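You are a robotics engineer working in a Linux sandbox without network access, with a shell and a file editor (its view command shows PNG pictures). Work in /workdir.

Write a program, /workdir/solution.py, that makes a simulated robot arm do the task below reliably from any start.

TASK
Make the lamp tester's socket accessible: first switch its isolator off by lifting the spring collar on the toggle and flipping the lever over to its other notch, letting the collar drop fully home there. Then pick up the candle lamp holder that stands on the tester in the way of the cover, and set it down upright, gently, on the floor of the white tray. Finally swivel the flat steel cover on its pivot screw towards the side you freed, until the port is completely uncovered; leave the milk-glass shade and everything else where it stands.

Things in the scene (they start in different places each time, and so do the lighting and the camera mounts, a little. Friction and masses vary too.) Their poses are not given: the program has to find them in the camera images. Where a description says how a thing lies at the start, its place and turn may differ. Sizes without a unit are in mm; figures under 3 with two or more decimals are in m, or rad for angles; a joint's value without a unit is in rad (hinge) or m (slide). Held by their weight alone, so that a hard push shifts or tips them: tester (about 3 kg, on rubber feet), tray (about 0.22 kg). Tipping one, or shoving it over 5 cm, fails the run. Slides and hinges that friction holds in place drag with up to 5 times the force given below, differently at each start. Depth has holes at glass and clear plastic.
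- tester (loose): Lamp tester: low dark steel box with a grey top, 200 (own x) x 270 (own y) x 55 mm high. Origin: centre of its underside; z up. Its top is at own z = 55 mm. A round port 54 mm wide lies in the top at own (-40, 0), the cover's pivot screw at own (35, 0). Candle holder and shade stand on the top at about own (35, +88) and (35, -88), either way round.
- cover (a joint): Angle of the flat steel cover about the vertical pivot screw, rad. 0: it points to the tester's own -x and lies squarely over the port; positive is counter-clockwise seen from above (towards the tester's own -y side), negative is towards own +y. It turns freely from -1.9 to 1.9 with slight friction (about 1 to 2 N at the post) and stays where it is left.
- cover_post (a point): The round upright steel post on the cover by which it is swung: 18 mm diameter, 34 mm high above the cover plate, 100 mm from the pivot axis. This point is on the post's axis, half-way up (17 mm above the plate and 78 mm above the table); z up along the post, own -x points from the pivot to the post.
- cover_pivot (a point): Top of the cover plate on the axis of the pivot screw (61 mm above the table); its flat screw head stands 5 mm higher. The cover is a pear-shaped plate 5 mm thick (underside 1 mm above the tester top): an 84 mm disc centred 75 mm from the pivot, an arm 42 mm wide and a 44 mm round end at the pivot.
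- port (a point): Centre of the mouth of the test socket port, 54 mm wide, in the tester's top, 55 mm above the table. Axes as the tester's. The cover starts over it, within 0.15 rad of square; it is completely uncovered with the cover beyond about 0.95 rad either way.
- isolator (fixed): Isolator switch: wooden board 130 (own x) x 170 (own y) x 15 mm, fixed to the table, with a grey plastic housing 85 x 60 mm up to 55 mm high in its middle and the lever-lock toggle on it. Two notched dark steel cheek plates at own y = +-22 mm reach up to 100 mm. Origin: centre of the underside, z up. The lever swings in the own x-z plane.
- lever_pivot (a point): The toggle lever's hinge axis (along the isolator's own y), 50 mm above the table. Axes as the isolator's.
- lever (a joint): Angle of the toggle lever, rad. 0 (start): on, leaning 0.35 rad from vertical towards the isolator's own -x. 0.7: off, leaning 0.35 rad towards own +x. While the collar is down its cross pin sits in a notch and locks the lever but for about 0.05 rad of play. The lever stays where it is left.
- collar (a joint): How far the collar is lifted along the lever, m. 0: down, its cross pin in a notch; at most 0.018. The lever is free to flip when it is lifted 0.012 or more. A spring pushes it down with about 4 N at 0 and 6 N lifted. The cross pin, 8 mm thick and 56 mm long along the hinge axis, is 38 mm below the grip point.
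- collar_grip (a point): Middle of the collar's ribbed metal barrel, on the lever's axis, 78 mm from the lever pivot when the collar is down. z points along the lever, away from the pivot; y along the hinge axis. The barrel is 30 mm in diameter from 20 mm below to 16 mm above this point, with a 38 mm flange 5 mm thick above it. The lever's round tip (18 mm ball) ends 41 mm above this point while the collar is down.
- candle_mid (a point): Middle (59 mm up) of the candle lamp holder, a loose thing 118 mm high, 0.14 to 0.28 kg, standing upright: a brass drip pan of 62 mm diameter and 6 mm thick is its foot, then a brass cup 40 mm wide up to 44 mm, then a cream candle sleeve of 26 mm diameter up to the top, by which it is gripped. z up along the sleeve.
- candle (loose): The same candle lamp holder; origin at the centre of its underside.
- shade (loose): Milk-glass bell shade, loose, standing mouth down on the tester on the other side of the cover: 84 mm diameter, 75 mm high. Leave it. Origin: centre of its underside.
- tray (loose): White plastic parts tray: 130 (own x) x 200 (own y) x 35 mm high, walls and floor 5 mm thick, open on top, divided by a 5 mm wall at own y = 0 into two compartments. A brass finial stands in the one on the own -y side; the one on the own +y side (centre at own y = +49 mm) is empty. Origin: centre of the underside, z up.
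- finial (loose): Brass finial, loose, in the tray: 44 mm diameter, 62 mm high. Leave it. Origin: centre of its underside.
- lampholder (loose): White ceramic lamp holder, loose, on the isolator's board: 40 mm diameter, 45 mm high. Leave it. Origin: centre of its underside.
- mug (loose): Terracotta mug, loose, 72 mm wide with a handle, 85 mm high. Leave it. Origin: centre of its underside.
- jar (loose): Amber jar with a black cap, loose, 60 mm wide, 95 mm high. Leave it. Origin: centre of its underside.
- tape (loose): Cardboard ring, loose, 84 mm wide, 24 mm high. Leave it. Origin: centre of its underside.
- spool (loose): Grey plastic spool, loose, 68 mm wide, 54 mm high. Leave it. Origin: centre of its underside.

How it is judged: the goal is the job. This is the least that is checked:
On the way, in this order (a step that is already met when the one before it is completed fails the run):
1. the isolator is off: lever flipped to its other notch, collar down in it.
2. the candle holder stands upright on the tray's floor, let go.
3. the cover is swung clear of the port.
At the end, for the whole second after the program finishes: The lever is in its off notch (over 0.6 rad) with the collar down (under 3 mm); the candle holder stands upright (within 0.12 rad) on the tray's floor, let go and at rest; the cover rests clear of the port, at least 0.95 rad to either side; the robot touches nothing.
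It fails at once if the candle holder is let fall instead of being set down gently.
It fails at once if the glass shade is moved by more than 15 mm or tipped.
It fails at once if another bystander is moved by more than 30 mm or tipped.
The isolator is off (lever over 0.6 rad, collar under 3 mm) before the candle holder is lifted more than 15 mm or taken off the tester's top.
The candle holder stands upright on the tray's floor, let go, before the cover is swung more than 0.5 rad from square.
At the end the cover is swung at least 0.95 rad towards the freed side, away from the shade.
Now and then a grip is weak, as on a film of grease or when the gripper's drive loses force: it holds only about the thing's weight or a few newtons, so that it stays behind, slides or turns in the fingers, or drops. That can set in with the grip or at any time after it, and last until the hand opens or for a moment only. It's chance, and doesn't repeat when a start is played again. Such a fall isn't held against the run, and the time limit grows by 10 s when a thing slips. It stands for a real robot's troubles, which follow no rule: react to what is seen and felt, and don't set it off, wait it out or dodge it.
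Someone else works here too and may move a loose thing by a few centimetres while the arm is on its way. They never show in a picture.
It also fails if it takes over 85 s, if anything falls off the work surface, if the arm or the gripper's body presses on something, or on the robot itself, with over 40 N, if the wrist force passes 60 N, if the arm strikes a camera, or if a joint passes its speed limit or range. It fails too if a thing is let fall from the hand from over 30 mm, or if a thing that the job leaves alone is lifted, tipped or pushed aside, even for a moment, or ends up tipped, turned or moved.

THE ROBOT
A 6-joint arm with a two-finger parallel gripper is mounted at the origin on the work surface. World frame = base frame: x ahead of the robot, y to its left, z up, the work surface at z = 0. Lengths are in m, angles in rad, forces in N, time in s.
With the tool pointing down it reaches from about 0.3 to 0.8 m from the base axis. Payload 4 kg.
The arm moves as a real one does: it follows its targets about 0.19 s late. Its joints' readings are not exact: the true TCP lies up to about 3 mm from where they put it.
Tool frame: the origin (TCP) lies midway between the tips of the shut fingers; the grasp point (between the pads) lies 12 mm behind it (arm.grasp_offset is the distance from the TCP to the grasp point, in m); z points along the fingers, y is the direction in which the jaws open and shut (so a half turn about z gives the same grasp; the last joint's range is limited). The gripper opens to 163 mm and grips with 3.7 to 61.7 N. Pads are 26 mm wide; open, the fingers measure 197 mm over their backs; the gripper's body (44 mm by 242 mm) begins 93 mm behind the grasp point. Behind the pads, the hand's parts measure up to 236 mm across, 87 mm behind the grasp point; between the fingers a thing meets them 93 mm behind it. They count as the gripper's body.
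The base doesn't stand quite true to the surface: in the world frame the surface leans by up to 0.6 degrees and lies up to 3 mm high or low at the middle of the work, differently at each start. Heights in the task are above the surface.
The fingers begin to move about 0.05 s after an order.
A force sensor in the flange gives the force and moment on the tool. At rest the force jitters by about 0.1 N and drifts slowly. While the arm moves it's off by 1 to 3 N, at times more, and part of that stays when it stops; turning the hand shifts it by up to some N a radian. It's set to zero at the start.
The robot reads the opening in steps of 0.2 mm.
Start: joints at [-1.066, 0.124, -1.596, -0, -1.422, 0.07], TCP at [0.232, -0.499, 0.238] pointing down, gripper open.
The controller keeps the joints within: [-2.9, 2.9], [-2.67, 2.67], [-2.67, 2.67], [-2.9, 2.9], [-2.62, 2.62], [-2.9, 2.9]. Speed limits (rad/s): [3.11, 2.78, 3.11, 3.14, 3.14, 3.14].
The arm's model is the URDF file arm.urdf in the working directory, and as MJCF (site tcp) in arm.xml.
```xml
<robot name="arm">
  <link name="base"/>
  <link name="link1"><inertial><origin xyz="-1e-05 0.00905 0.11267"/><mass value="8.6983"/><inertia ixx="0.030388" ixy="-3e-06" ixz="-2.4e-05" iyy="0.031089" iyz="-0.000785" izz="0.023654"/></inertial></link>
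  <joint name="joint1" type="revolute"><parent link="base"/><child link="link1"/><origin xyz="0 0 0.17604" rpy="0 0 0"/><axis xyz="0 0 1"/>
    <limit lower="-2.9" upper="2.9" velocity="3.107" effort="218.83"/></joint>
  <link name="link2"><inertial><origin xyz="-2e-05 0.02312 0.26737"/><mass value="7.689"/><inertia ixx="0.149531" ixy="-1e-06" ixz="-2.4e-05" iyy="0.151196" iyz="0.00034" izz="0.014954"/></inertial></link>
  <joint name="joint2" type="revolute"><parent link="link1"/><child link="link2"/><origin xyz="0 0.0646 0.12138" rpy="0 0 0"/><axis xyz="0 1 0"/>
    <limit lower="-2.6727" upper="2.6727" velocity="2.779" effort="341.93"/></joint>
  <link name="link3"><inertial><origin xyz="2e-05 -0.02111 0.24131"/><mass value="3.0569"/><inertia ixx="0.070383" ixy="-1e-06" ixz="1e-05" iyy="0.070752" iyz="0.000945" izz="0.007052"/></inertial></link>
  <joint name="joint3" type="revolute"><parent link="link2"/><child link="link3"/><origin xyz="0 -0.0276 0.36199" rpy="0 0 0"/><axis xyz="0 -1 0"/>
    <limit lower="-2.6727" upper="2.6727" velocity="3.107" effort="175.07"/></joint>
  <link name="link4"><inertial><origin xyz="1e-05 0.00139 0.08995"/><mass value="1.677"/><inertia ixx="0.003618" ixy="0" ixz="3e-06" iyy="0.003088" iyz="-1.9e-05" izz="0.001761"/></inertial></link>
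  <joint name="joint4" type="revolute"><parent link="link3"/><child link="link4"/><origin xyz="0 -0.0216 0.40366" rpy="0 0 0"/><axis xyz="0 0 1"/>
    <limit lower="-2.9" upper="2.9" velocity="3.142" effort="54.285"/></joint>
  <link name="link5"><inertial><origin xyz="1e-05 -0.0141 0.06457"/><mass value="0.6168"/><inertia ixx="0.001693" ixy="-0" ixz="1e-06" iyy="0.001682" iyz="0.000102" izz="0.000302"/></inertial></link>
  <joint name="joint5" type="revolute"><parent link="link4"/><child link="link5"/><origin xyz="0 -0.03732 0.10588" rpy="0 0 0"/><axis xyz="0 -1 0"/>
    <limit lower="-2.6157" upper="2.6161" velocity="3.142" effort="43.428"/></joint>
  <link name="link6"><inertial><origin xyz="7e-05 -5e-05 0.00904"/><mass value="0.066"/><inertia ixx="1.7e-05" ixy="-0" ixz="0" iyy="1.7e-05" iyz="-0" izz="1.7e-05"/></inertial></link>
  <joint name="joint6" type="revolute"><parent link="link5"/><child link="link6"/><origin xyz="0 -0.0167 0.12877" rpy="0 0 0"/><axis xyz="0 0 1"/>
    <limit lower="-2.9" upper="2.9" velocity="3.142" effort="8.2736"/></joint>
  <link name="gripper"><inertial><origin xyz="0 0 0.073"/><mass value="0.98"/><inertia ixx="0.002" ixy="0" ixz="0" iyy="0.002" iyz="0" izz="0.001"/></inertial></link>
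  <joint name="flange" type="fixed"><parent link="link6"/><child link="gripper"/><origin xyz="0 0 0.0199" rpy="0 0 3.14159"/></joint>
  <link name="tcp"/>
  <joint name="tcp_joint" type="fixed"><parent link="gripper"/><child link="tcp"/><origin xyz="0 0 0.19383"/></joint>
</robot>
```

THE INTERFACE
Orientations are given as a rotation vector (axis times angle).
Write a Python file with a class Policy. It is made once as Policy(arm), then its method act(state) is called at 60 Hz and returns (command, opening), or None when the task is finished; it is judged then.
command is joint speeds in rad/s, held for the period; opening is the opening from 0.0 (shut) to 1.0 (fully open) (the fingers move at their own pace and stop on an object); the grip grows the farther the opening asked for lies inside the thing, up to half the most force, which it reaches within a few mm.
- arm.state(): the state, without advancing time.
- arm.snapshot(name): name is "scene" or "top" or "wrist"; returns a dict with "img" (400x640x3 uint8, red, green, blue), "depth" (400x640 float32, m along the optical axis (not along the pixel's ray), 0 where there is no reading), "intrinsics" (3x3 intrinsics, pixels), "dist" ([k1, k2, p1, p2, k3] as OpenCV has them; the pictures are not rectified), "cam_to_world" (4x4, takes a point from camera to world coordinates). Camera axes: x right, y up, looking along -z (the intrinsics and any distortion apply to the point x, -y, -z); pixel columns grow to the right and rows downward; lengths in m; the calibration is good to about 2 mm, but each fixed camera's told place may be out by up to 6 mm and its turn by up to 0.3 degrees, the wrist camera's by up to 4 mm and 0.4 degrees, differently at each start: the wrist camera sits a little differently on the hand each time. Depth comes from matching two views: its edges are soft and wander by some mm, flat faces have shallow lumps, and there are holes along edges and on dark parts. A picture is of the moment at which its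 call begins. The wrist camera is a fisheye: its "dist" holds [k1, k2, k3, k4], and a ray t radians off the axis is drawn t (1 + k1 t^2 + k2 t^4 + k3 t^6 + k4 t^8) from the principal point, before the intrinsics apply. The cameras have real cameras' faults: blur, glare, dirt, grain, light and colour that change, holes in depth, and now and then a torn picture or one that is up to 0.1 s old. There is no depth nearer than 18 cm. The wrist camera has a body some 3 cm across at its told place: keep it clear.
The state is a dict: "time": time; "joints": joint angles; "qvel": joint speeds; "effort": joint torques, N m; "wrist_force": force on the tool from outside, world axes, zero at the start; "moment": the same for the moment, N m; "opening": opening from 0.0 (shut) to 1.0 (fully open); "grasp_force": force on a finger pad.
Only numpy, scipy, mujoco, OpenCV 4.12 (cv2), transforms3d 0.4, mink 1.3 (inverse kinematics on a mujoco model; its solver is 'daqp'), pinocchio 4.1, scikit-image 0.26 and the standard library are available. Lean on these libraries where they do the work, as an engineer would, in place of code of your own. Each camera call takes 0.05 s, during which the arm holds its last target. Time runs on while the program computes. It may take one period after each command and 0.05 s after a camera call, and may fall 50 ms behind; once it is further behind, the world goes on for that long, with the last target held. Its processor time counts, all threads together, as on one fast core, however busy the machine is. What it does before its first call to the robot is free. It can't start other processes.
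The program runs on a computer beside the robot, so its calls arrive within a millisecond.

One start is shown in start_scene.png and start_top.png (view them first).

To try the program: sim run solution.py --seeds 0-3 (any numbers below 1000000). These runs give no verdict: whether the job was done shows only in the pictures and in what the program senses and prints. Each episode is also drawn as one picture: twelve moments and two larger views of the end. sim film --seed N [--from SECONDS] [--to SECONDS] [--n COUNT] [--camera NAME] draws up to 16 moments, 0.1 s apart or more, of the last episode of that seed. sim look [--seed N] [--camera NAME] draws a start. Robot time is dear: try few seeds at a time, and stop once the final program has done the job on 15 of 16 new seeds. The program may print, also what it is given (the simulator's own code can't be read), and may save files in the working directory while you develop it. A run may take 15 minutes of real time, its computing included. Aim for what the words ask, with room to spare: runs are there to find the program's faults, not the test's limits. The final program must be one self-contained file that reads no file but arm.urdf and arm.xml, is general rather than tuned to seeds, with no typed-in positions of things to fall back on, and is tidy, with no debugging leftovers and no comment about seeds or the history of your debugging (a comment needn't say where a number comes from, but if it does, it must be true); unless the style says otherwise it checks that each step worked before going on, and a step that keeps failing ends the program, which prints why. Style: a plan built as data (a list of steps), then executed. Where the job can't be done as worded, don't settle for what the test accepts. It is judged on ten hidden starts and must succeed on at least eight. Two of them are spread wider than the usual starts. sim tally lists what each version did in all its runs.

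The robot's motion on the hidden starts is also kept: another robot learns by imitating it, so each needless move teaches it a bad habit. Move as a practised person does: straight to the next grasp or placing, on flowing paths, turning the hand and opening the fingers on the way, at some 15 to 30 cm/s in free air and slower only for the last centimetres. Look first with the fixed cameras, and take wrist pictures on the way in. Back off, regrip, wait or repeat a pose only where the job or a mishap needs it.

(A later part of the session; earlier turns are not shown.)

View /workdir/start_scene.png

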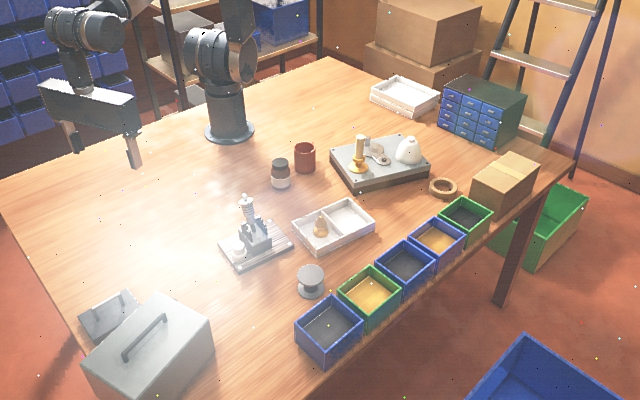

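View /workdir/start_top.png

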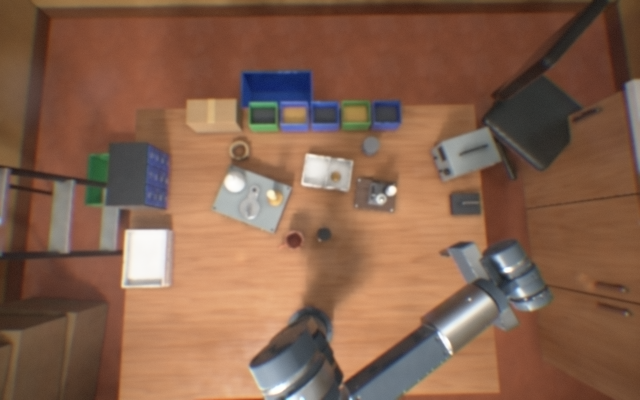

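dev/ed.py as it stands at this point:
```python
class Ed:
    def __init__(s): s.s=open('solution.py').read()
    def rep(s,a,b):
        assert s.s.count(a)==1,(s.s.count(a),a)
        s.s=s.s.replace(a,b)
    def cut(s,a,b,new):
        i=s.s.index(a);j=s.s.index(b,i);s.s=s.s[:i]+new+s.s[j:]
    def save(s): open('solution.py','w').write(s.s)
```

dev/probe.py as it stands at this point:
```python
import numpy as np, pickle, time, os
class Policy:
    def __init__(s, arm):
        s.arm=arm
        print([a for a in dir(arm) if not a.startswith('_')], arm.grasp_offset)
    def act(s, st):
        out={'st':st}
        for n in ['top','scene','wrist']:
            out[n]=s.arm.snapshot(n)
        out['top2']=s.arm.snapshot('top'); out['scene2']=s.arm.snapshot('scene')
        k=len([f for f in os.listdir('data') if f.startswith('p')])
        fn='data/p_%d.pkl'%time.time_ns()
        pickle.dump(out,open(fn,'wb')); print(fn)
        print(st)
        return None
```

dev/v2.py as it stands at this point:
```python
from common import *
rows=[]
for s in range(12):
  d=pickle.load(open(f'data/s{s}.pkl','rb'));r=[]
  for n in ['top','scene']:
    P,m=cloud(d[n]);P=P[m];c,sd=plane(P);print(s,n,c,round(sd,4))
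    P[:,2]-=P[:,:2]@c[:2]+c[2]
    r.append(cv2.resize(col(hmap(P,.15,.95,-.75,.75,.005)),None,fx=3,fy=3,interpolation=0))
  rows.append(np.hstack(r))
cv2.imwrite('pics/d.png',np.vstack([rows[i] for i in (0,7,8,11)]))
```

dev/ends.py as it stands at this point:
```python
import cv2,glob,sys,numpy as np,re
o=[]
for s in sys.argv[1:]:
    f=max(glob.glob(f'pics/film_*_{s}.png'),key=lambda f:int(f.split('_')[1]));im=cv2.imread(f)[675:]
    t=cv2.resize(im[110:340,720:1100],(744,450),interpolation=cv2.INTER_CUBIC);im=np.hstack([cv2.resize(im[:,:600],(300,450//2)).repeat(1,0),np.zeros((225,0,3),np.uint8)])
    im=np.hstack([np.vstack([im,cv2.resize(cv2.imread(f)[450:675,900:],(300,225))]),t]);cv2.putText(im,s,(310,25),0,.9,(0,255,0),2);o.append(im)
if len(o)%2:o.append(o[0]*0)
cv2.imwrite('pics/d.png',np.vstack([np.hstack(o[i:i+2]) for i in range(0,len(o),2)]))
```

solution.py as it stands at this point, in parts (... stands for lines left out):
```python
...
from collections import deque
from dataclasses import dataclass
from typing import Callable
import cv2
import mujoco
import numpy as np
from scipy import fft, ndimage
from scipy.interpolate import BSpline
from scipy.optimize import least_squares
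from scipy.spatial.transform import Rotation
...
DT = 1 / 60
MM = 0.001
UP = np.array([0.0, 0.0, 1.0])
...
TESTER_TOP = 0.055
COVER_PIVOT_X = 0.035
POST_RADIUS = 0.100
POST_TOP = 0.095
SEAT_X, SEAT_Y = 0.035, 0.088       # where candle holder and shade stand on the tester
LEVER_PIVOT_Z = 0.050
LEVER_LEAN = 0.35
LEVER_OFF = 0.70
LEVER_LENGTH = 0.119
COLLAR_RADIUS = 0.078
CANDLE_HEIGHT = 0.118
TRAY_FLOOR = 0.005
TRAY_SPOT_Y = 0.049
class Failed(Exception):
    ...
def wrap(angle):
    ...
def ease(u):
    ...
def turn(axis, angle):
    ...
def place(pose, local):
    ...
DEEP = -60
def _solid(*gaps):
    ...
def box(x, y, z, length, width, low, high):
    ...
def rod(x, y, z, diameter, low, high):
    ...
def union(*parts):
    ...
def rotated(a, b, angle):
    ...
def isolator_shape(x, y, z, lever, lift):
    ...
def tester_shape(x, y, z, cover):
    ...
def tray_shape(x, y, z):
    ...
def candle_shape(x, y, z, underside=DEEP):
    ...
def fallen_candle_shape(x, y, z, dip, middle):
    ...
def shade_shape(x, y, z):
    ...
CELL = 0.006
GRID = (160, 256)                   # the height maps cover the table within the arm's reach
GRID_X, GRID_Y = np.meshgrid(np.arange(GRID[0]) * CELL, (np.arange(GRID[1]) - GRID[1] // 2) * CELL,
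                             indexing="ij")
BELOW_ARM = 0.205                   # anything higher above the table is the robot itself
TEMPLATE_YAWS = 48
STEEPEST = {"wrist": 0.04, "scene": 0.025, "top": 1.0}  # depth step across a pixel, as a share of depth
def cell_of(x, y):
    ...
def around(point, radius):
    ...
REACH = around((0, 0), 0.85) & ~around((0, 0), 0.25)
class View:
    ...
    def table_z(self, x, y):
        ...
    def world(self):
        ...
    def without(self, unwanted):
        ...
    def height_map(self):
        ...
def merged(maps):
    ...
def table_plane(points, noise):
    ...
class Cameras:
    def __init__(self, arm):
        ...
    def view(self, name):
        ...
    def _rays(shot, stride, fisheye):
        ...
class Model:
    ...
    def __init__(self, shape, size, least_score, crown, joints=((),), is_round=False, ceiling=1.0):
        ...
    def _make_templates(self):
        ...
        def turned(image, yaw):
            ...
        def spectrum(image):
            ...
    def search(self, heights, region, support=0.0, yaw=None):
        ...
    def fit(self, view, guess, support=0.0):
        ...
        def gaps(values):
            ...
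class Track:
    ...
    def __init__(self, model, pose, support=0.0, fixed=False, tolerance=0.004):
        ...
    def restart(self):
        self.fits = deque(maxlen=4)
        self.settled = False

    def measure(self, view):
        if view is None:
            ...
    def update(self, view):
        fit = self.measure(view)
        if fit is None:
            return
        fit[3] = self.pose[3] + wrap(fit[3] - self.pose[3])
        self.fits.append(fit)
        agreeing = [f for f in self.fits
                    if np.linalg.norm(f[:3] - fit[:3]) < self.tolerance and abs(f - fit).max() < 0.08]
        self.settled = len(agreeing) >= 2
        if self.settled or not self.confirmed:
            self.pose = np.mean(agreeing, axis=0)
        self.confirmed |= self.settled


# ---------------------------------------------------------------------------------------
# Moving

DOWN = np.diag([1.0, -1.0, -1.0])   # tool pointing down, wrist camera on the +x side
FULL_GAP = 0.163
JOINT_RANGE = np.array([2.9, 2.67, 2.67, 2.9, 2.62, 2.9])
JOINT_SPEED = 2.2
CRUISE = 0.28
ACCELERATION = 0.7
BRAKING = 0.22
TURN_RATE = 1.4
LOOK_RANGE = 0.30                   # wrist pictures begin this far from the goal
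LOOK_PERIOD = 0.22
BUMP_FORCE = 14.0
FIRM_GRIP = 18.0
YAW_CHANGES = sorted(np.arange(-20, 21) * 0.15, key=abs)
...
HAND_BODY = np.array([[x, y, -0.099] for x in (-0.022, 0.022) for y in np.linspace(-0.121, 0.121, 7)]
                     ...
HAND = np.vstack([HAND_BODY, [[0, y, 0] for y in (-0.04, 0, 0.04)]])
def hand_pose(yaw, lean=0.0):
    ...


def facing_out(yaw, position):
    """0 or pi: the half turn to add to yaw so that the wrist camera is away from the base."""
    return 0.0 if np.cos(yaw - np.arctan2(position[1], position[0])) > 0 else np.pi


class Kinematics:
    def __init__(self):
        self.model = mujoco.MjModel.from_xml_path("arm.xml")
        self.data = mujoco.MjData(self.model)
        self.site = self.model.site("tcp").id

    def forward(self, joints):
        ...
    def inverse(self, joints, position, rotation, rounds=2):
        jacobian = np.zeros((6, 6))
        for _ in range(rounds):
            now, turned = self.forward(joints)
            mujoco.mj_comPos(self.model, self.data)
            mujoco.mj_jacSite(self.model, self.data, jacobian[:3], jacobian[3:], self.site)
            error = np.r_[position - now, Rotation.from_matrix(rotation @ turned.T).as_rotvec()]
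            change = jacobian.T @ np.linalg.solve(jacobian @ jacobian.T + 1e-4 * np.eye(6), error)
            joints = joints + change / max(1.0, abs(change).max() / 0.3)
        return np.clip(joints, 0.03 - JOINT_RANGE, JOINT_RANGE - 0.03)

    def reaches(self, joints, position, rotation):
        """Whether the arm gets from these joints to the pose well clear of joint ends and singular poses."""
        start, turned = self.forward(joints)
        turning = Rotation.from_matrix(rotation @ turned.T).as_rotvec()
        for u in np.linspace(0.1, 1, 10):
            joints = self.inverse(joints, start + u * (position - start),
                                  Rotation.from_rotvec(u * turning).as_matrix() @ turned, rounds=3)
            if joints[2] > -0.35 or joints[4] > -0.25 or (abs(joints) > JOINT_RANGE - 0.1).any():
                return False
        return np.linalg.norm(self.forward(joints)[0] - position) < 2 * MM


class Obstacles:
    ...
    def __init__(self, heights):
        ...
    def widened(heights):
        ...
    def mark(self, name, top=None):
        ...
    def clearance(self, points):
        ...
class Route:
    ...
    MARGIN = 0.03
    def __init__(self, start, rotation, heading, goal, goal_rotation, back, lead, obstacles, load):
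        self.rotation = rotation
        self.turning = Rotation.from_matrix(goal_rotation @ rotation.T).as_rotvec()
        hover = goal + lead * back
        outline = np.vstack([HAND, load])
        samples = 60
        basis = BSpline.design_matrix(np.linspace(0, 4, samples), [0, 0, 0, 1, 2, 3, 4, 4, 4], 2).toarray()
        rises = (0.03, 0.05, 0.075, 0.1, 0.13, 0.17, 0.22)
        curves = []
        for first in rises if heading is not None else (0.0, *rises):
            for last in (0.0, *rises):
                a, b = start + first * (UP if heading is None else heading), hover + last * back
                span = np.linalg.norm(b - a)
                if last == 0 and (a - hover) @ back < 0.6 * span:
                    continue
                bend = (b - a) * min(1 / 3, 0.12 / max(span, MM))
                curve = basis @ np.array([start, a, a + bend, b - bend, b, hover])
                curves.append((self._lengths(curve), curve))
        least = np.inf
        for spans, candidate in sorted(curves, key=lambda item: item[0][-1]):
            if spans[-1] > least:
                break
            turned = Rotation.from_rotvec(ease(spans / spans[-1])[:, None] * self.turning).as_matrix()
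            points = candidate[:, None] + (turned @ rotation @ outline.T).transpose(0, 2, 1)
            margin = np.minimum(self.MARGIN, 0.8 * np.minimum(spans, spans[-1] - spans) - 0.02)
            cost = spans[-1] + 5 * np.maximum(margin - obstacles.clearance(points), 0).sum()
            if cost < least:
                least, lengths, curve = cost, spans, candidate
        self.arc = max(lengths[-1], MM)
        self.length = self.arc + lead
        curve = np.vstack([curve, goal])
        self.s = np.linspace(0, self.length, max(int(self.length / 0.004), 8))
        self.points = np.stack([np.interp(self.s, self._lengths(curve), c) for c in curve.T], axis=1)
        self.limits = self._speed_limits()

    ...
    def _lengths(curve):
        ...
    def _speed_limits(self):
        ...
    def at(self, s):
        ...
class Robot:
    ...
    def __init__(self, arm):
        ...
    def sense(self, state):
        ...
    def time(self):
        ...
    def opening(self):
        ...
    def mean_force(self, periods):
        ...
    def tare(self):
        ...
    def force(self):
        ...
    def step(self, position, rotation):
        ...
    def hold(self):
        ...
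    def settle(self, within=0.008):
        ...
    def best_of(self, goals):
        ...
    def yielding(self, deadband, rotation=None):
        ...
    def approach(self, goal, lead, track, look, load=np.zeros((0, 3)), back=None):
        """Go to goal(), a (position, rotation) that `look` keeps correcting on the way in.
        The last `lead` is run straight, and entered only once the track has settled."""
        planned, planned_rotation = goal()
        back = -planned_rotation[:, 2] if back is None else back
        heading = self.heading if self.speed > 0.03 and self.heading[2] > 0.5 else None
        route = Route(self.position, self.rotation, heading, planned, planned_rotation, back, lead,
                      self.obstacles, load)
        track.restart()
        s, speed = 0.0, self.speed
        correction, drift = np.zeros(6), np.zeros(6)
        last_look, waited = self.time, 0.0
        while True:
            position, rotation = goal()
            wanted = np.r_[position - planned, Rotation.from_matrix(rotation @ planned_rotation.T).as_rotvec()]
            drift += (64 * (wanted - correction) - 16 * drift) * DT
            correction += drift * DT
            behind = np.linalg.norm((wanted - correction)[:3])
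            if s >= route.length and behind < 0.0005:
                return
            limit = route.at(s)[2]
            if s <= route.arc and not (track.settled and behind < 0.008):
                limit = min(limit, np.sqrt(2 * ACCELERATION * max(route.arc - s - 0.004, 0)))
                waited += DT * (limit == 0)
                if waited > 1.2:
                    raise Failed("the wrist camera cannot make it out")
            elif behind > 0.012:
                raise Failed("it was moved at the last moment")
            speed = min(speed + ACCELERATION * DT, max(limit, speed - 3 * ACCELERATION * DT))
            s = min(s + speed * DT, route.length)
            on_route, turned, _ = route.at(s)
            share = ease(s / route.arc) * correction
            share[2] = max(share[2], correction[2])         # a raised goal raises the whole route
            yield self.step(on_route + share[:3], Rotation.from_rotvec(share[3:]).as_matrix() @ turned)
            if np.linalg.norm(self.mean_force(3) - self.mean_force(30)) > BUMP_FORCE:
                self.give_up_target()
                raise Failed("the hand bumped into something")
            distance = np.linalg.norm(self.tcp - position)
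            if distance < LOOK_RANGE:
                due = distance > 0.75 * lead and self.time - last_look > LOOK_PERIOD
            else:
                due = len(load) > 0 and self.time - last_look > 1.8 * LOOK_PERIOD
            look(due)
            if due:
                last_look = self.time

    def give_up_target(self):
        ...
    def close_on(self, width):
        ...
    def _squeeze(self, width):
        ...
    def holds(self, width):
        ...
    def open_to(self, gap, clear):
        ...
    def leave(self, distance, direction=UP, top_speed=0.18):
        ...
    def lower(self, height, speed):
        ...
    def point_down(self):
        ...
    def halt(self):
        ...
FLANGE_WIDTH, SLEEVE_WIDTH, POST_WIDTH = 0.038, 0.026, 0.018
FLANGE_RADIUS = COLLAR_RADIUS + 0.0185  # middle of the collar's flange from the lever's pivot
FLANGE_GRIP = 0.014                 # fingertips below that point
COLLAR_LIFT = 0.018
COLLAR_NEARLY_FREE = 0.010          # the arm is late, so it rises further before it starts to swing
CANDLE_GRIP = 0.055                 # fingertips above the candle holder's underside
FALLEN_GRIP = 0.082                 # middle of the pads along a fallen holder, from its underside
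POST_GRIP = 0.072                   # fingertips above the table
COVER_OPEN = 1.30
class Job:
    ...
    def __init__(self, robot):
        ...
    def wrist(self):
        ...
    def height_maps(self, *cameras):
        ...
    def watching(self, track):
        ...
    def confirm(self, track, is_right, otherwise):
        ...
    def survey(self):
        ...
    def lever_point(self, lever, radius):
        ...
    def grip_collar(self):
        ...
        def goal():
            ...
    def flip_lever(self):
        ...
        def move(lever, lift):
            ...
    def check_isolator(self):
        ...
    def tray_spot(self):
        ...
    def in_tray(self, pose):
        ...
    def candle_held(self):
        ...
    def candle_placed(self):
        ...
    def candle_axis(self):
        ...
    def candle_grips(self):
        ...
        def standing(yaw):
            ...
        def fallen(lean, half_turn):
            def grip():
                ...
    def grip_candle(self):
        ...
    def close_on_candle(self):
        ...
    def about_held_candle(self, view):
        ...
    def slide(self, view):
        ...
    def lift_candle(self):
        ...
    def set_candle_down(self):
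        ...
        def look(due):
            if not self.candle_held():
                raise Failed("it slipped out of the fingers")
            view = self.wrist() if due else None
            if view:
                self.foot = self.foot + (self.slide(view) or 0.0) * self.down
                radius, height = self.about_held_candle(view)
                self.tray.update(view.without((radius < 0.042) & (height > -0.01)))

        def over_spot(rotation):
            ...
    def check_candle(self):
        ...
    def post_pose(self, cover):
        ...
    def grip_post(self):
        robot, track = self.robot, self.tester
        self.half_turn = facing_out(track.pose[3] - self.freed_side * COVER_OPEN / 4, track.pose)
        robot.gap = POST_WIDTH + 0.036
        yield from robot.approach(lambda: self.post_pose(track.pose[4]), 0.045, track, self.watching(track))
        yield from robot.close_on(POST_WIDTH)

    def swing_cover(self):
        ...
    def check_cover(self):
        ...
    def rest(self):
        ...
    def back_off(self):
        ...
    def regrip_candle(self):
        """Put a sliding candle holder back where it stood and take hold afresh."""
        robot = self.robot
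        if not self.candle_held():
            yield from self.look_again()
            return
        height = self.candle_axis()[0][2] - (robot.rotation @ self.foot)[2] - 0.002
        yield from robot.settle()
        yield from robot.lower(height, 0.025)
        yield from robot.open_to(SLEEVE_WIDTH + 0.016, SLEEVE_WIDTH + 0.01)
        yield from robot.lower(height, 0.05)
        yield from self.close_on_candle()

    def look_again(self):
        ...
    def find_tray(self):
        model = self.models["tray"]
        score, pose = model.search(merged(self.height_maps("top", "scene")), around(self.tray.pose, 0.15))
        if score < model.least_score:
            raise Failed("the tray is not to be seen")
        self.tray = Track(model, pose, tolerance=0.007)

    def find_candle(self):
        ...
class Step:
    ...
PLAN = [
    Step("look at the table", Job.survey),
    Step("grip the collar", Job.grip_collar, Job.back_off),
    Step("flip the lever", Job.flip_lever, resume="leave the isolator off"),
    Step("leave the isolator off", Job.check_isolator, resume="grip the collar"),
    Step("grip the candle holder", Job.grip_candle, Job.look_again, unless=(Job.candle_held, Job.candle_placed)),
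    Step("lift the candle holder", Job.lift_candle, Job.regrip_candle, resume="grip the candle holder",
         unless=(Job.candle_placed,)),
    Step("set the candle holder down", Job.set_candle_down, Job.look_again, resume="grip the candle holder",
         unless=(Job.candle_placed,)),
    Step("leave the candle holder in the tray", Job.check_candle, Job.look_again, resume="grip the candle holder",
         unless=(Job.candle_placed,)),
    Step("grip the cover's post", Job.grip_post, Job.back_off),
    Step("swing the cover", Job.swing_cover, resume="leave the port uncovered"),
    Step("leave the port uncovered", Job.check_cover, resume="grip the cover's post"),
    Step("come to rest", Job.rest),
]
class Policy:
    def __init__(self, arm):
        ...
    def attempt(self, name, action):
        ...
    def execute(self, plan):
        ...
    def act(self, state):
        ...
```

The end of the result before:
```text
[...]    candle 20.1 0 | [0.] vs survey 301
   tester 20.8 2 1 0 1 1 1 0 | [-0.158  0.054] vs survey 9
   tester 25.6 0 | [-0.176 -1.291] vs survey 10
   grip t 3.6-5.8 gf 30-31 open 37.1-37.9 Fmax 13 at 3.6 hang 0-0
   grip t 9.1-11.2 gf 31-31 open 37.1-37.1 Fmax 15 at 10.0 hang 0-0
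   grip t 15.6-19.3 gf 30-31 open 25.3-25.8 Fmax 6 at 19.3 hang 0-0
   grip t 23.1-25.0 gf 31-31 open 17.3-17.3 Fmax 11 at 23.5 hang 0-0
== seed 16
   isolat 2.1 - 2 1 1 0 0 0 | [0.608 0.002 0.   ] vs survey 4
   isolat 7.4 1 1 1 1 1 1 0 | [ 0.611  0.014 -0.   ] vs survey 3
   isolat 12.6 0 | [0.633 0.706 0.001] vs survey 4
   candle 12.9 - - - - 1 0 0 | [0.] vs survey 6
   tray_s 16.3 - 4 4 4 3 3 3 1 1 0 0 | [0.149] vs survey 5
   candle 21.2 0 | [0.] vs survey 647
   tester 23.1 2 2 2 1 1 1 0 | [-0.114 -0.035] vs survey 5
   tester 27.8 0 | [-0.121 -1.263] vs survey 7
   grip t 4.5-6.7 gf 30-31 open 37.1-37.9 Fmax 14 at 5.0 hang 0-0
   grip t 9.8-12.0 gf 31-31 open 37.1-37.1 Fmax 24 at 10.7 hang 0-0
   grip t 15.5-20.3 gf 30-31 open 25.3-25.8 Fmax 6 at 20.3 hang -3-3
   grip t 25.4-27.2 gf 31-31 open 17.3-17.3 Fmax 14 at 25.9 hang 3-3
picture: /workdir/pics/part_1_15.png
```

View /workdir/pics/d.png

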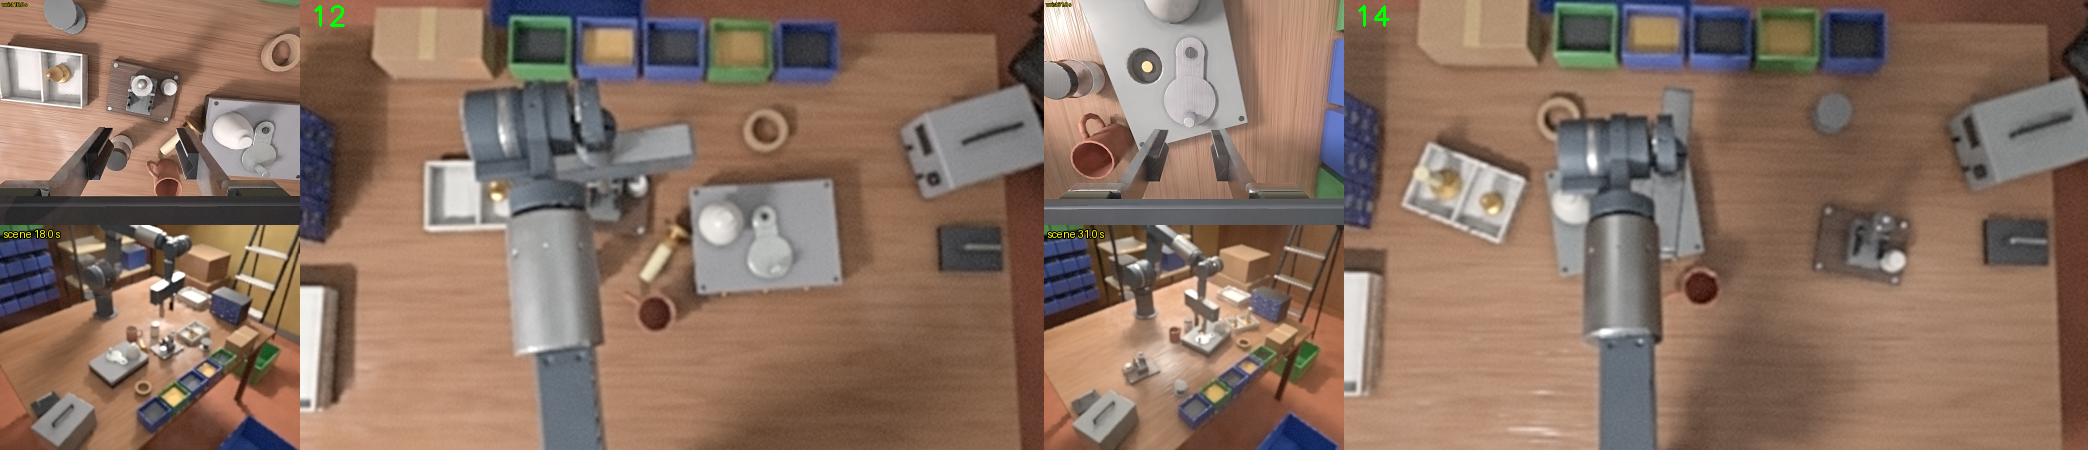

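```bash
cd /workdir; cat > dev/e6.py <<'E'
from ed import *
e=Ed()
e.rep("""        self.settled = False

""","""        self.settled = False
        self.astray = False         # the last picture showed it somewhere else

""")
e.cut("        self.settled = len(agreeing)","        self.confirmed |=","""        agreed = len(agreeing) >= 2
        if agreed or not self.confirmed:
            self.pose = np.mean(agreeing, axis=0)
        self.astray = np.linalg.norm(fit[:2] - self.pose[:2]) > 0.012
        self.settled = agreed or (self.settled and not self.astray)
""")
e.rep('''            elif behind > 0.012:
                raise Failed("it was moved at the last moment")
''','''            elif behind > 0.012:
                self.give_up_target()
                raise Failed("it shifted at the last moment")
            elif track.astray:
                limit = 0.0
                waited += DT
            if waited > 1.2:
                raise Failed("the wrist camera cannot make it out")
''')
e.rep('''                if waited > 1.2:
                    raise Failed("the wrist camera cannot make it out")
            elif behind''','''            elif behind''')
e.rep("due = distance > 0.75 * lead and self.time","due = (distance > 0.75 * lead or track.astray) and self.time")
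e.rep("""            if not self.candle_held():
                raise Failed("it slipped""","""            if not self.candle_held():
                robot.stop_descent()
                raise Failed("it slipped""") if 0 else None
e.rep("return np.clip(joints, 0.03 - JOINT_RANGE, JOINT_RANGE - 0.03)","return np.clip(joints, LOWEST_JOINTS, HIGHEST_JOINTS)")
e.rep("JOINT_RANGE = np.array([2.9, 2.67, 2.67, 2.9, 2.62, 2.9])\n","""LOWEST_JOINTS = np.array([-2.87, -2.64, -2.64, -2.87, -2.59, -2.87])
HIGHEST_JOINTS = np.array([2.87, 2.64, -0.15, 2.87, -0.15, 2.87])   # elbow and wrist stay bent
""")
e.rep("if joints[2] > -0.35 or joints[4] > -0.25 or (abs(joints) > JOINT_RANGE - 0.1).any():","if (joints < LOWEST_JOINTS + 0.1).any() or (joints > HIGHEST_JOINTS - 0.1).any():")
e.rep('''        self.half_turn = facing_out(track.pose[3] - self.freed_side * COVER_OPEN / 4, track.pose)
''','''        yaw, radial = track.pose[3], np.arctan2(track.pose[1], track.pose[0])
        self.half_turn = 0.0 if robot.rotation[:, 0] @ hand_pose(yaw)[:, 0] > 0 else np.pi
        if abs(wrap(yaw + self.half_turn - self.freed_side * COVER_OPEN / 2 - radial)) > 1.9:
            self.half_turn += np.pi         # the last joint would run out on the way
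''')
e.rep('''        self.turning = Rotation.from_matrix(goal_rotation @ rotation.T).as_rotvec()
''','''        self.turning = Rotation.from_matrix(goal_rotation @ rotation.T).as_rotvec()
        if max(rotation[2, 2], goal_rotation[2, 2]) < -0.99:
            if abs(unwound_yaw(goal, goal_rotation) - unwound_yaw(start, rotation) - self.turning[2]) > np.pi:
                self.turning *= 1 - 2 * np.pi / np.linalg.norm(self.turning)    # the long way round
''')
e.rep('''class Kinematics:''','''def unwound_yaw(position, rotation):
    """An upright hand's yaw, within the turn that the last joint can make there."""
    radial = np.arctan2(position[1], position[0])
    return radial + wrap(np.arctan2(rotation[1, 0], rotation[0, 0]) - radial)


class Kinematics:''')
e.rep('''        score, pose = model.search(merged(self.height_maps("top", "scene")), around(self.tray.pose, 0.15))
''','''        free = REACH & ~around(self.tester.pose, 0.13) & ~around(self.isolator.pose, 0.13)
        score, pose = model.search(merged(self.height_maps("top", "scene")), free)
''')
e.save()
E
python dev/e6.py
cat > dev/probe.py <<'E'
import pickle, time
class Policy:
    def __init__(s, arm): s.arm=arm
    def act(s, st):
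        out={'st':st}
        for n in ['top','scene']: out[n]=s.arm.snapshot(n)
        fn='data/p_%d.pkl'%time.time_ns();pickle.dump(out,open(fn,'wb')); print(fn)
E
sim run dev/probe.py --seeds 20-51 | python -c "
import sys,re,os
for l in sys.stdin:
    m=re.match(r'seed (\d+)',l)
    if m: s=m.group(1)
    if 'data/p_' in l: os.rename(l.strip(),'data/s%s.pkl'%s)
"
cat > dev/t4.py <<'E'
import sys,glob,pickle;sys.path.insert(0,'.')
from solution import *
class A:
    def snapshot(s,n): return s.d[n]
a=A();job=Job(Robot(a));ims=[]
se=Model.search;S=[]
def s2(self,h,r,*x,**k):
    o=se(self,h,r,*x,**k)
    if not self.is_round:S.append('%.2f/%.2f/%.2f'%(o[0],se(self,h,r&~around(o[1],.07))[0],se(self,h,r,yaw=o[1][3]+np.pi)[0]))
    else:S.append(o[0])
    return o
Model.search=s2
for s in [*range(12),*range(20,52)]:
    a.d=pickle.load(open(f'data/s{s}.pkl','rb'));job.robot.cameras.rays={};job.robot.sense(a.d['st']);S.clear();list(job.survey())
    print(s,*S[:3],np.sort(np.reshape(S[3:],(4,2)).sum(1))[-2:].round(2),*['r%.2f y%.2f'%(np.hypot(*t.pose[:2]),wrap(t.pose[3]-np.arctan2(t.pose[1],t.pose[0]))) for t in(job.tester,job.isolator,job.tray)])
    d=a.d['top'];im=d['img'][...,::-1].copy();T=np.linalg.inv(d['cam_to_world']);K=d['intrinsics']
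    for p,c in (job.tray_spot(),(0,0,255)),(job.candle.pose[:3],(0,255,0)),(job.lever_point(0,.1),(255,0,255)),(job.post_pose(0)[0],(255,255,0)):
        q=T@np.r_[p,1];cv2.circle(im,(int(K[0,2]+K[0,0]*q[0]/-q[2]),int(K[1,2]-K[1,1]*q[1]/-q[2])),7,c,1)
    im=im[115:275,150:490].copy();cv2.putText(im,str(s),(3,15),0,.5,(0,255,0),1)
    if s>=20:ims.append(im)
cv2.imwrite('pics/d.png',np.vstack([np.hstack(ims[i:i+4]) for i in range(0,32,4)]))
E
python dev/t4.py
```

View /workdir/pics/d.png

```text
0 0.99/0.86/0.99 0.98/0.77/0.82 0.91/0.76/0.76 [1.52 1.94] r0.54 y-0.05 r0.53 y0.01 r0.65 y-1.07
1 0.99/0.85/0.99 0.96/0.79/0.84 0.90/0.76/0.69 [1.49 1.93] r0.61 y-0.05 r0.62 y0.50 r0.58 y-0.47
2 0.99/0.87/0.99 0.95/0.78/0.84 0.90/0.76/0.76 [1.56 1.95] r0.65 y-0.49 r0.72 y-0.40 r0.59 y0.22
3 0.99/0.85/0.99 0.97/0.78/0.83 0.94/0.78/0.78 [1.51 1.92] r0.63 y-0.14 r0.60 y-0.10 r0.66 y-0.62
4 0.99/0.86/0.99 0.97/0.77/0.84 0.90/0.75/0.75 [1.47 1.94] r0.58 y-0.55 r0.71 y-0.38 r0.61 y0.60
5 0.99/0.87/0.99 0.95/0.78/0.84 0.85/0.73/0.70 [1.43 1.95] r0.62 y0.67 r0.69 y-1.14 r0.54 y-0.18
6 0.99/0.86/0.99 0.94/0.77/0.84 0.92/0.75/0.70 [1.5  1.96] r0.63 y0.52 r0.70 y-0.68 r0.66 y0.36
7 0.99/0.88/0.99 0.98/0.78/0.83 0.85/0.75/0.75 [1.5  1.91] r0.64 y0.61 r0.60 y0.43 r0.66 y-0.75
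8 0.99/0.85/0.99 0.96/0.78/0.83 0.91/0.79/0.79 [1.54 1.95] r0.62 y-0.38 r0.58 y0.43 r0.55 y-0.13
9 0.99/0.86/0.99 0.97/0.79/0.83 0.88/0.79/0.77 [1.53 1.93] r0.50 y0.48 r0.65 y0.45 r0.49 y-0.83
10 0.99/0.85/0.99 0.98/0.77/0.83 0.89/0.77/0.77 [1.55 1.94] r0.62 y0.53 r0.53 y0.80 r0.65 y-0.79
11 0.99/0.86/0.99 0.95/0.78/0.85 0.92/0.79/0.79 [1.47 1.94] r0.52 y-1.27 r0.64 y0.53 r0.60 y0.12
20 0.99/0.86/0.99 0.95/0.77/0.83 0.89/0.73/0.73 [1.43 1.78] r0.52 y-0.47 r0.63 y1.01 r0.63 y-0.04
21 0.99/0.86/0.99 0.96/0.77/0.83 0.88/0.72/0.71 [1.57 1.94] r0.53 y0.09 r0.67 y-1.54 r0.53 y0.18
22 0.99/0.86/0.99 0.96/0.74/0.84 0.87/0.73/0.68 [1.45 1.93] r0.53 y1.03 r0.60 y-0.00 r0.61 y-0.54
23 0.99/0.85/0.99 0.96/0.77/0.84 0.88/0.79/0.79 [1.54 1.95] r0.62 y-1.05 r0.70 y-0.68 r0.54 y0.45
24 0.99/0.87/0.99 0.97/0.77/0.83 0.94/0.79/0.79 [1.51 1.95] r0.69 y-0.87 r0.66 y-0.31 r0.53 y0.47
25 0.99/0.85/0.99 0.97/0.81/0.82 0.92/0.85/0.85 [1.52 1.97] r0.59 y0.20 r0.60 y0.30 r0.54 y-0.16
26 0.99/0.85/0.99 0.97/0.77/0.83 0.90/0.75/0.64 [1.55 1.94] r0.65 y-0.01 r0.57 y-0.03 r0.66 y-0.60
27 0.99/0.87/0.99 0.97/0.77/0.83 0.87/0.75/0.75 [1.54 1.93] r0.54 y-0.29 r0.63 y-0.48 r0.65 y0.48
28 0.99/0.86/0.99 0.96/0.77/0.82 0.90/0.74/0.70 [1.58 1.95] r0.59 y-0.57 r0.51 y1.46 r0.53 y-0.43
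29 0.99/0.87/0.99 0.97/0.82/0.83 0.92/0.80/0.80 [1.53 1.95] r0.53 y-1.15 r0.56 y-0.37 r0.69 y0.82
30 0.99/0.87/0.99 0.94/0.79/0.86 0.86/0.79/0.75 [1.49 1.93] r0.64 y0.59 r0.54 y-1.43 r0.61 y-0.06
31 0.99/0.87/0.99 0.97/0.76/0.84 0.94/0.82/0.82 [1.48 1.92] r0.62 y0.54 r0.68 y-0.11 r0.64 y-0.24
32 0.99/0.87/0.99 0.96/0.78/0.84 0.85/0.69/0.69 [1.51 1.94] r0.63 y-0.89 r0.60 y0.50 r0.68 y0.00
33 0.99/0.86/0.99 0.98/0.74/0.82 0.89/0.75/0.75 [1.56 1.94] r0.50 y0.34 r0.65 y0.22 r0.71 y-0.85
34 0.99/0.89/0.99 0.95/0.75/0.83 0.93/0.77/0.77 [1.48 1.67] r0.53 y-0.75 r0.71 y0.76 r0.58 y0.17
35 0.99/0.87/0.99 0.97/0.81/0.85 0.94/0.76/0.76 [1.54 1.94] r0.70 y0.66 r0.65 y0.02 r0.71 y-0.24
36 0.99/0.85/0.99 0.96/0.78/0.83 0.87/0.76/0.76 [1.55 1.94] r0.55 y-0.36 r0.51 y-0.70 r0.64 y0.64
37 0.99/0.91/0.99 0.96/0.79/0.81 0.89/0.75/0.75 [1.54 1.91] r0.58 y-0.76 r0.59 y-0.14 r0.65 y0.66
38 0.99/0.86/0.99 0.97/0.76/0.84 0.88/0.76/0.69 [1.45 1.92] r0.51 y-0.61 r0.47 y1.13 r0.72 y-0.19
39 0.99/0.86/0.99 0.96/0.78/0.84 0.93/0.77/0.77 [1.52 1.96] r0.64 y-0.14 r0.51 y-0.89 r0.56 y0.62
40 0.99/0.86/0.99 0.93/0.76/0.83 0.92/0.79/0.79 [1.62 1.93] r0.62 y-0.33 r0.69 y-0.51 r0.65 y0.24
41 0.99/0.85/0.99 0.95/0.79/0.81 0.90/0.76/0.76 [1.51 1.95] r0.48 y0.63 r0.62 y-0.83 r0.62 y0.14
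42 0.99/0.87/0.99 0.97/0.78/0.84 0.84/0.74/0.73 [1.5  1.94] r0.60 y-0.70 r0.62 y0.05 r0.63 y0.98
43 0.99/0.87/0.99 0.95/0.77/0.84 0.91/0.81/0.81 [1.51 1.96] r0.56 y0.50 r0.64 y-0.58 r0.62 y1.22
44 0.99/0.85/0.99 0.95/0.78/0.83 0.91/0.77/0.77 [1.51 1.93] r0.66 y0.41 r0.63 y-0.97 r0.59 y0.52
45 0.99/0.86/0.99 0.96/0.80/0.82 0.85/0.74/0.67 [1.51 1.88] r0.54 y0.94 r0.65 y0.12 r0.66 y0.03
46 0.99/0.86/0.99 0.96/0.74/0.83 0.90/0.76/0.76 [1.62 1.91] r0.58 y-0.29 r0.67 y0.17 r0.53 y0.32
47 0.99/0.86/0.99 0.96/0.76/0.83 0.88/0.76/0.71 [1.56 1.93] r0.66 y-0.28 r0.59 y0.84 r0.69 y-0.28
48 0.99/0.87/0.99 0.97/0.74/0.84 0.93/0.78/0.78 [1.59 1.94] r0.50 y-0.48 r0.71 y0.60 r0.67 y-0.31
49 0.99/0.84/0.99 0.93/0.74/0.85 0.87/0.75/0.75 [1.47 1.94] r0.62 y0.19 r0.59 y-0.15 r0.58 y0.83
50 0.99/0.86/0.99 0.96/0.79/0.82 0.86/0.78/0.78 [1.58 1.93] r0.57 y1.00 r0.56 y0.10 r0.62 y-0.59
51 0.99/0.87/0.99 0.95/0.81/0.84 0.86/0.75/0.75 [1.54 1.92] r0.69 y-0.83 r0.54 y0.72 r0.56 y0.06
```

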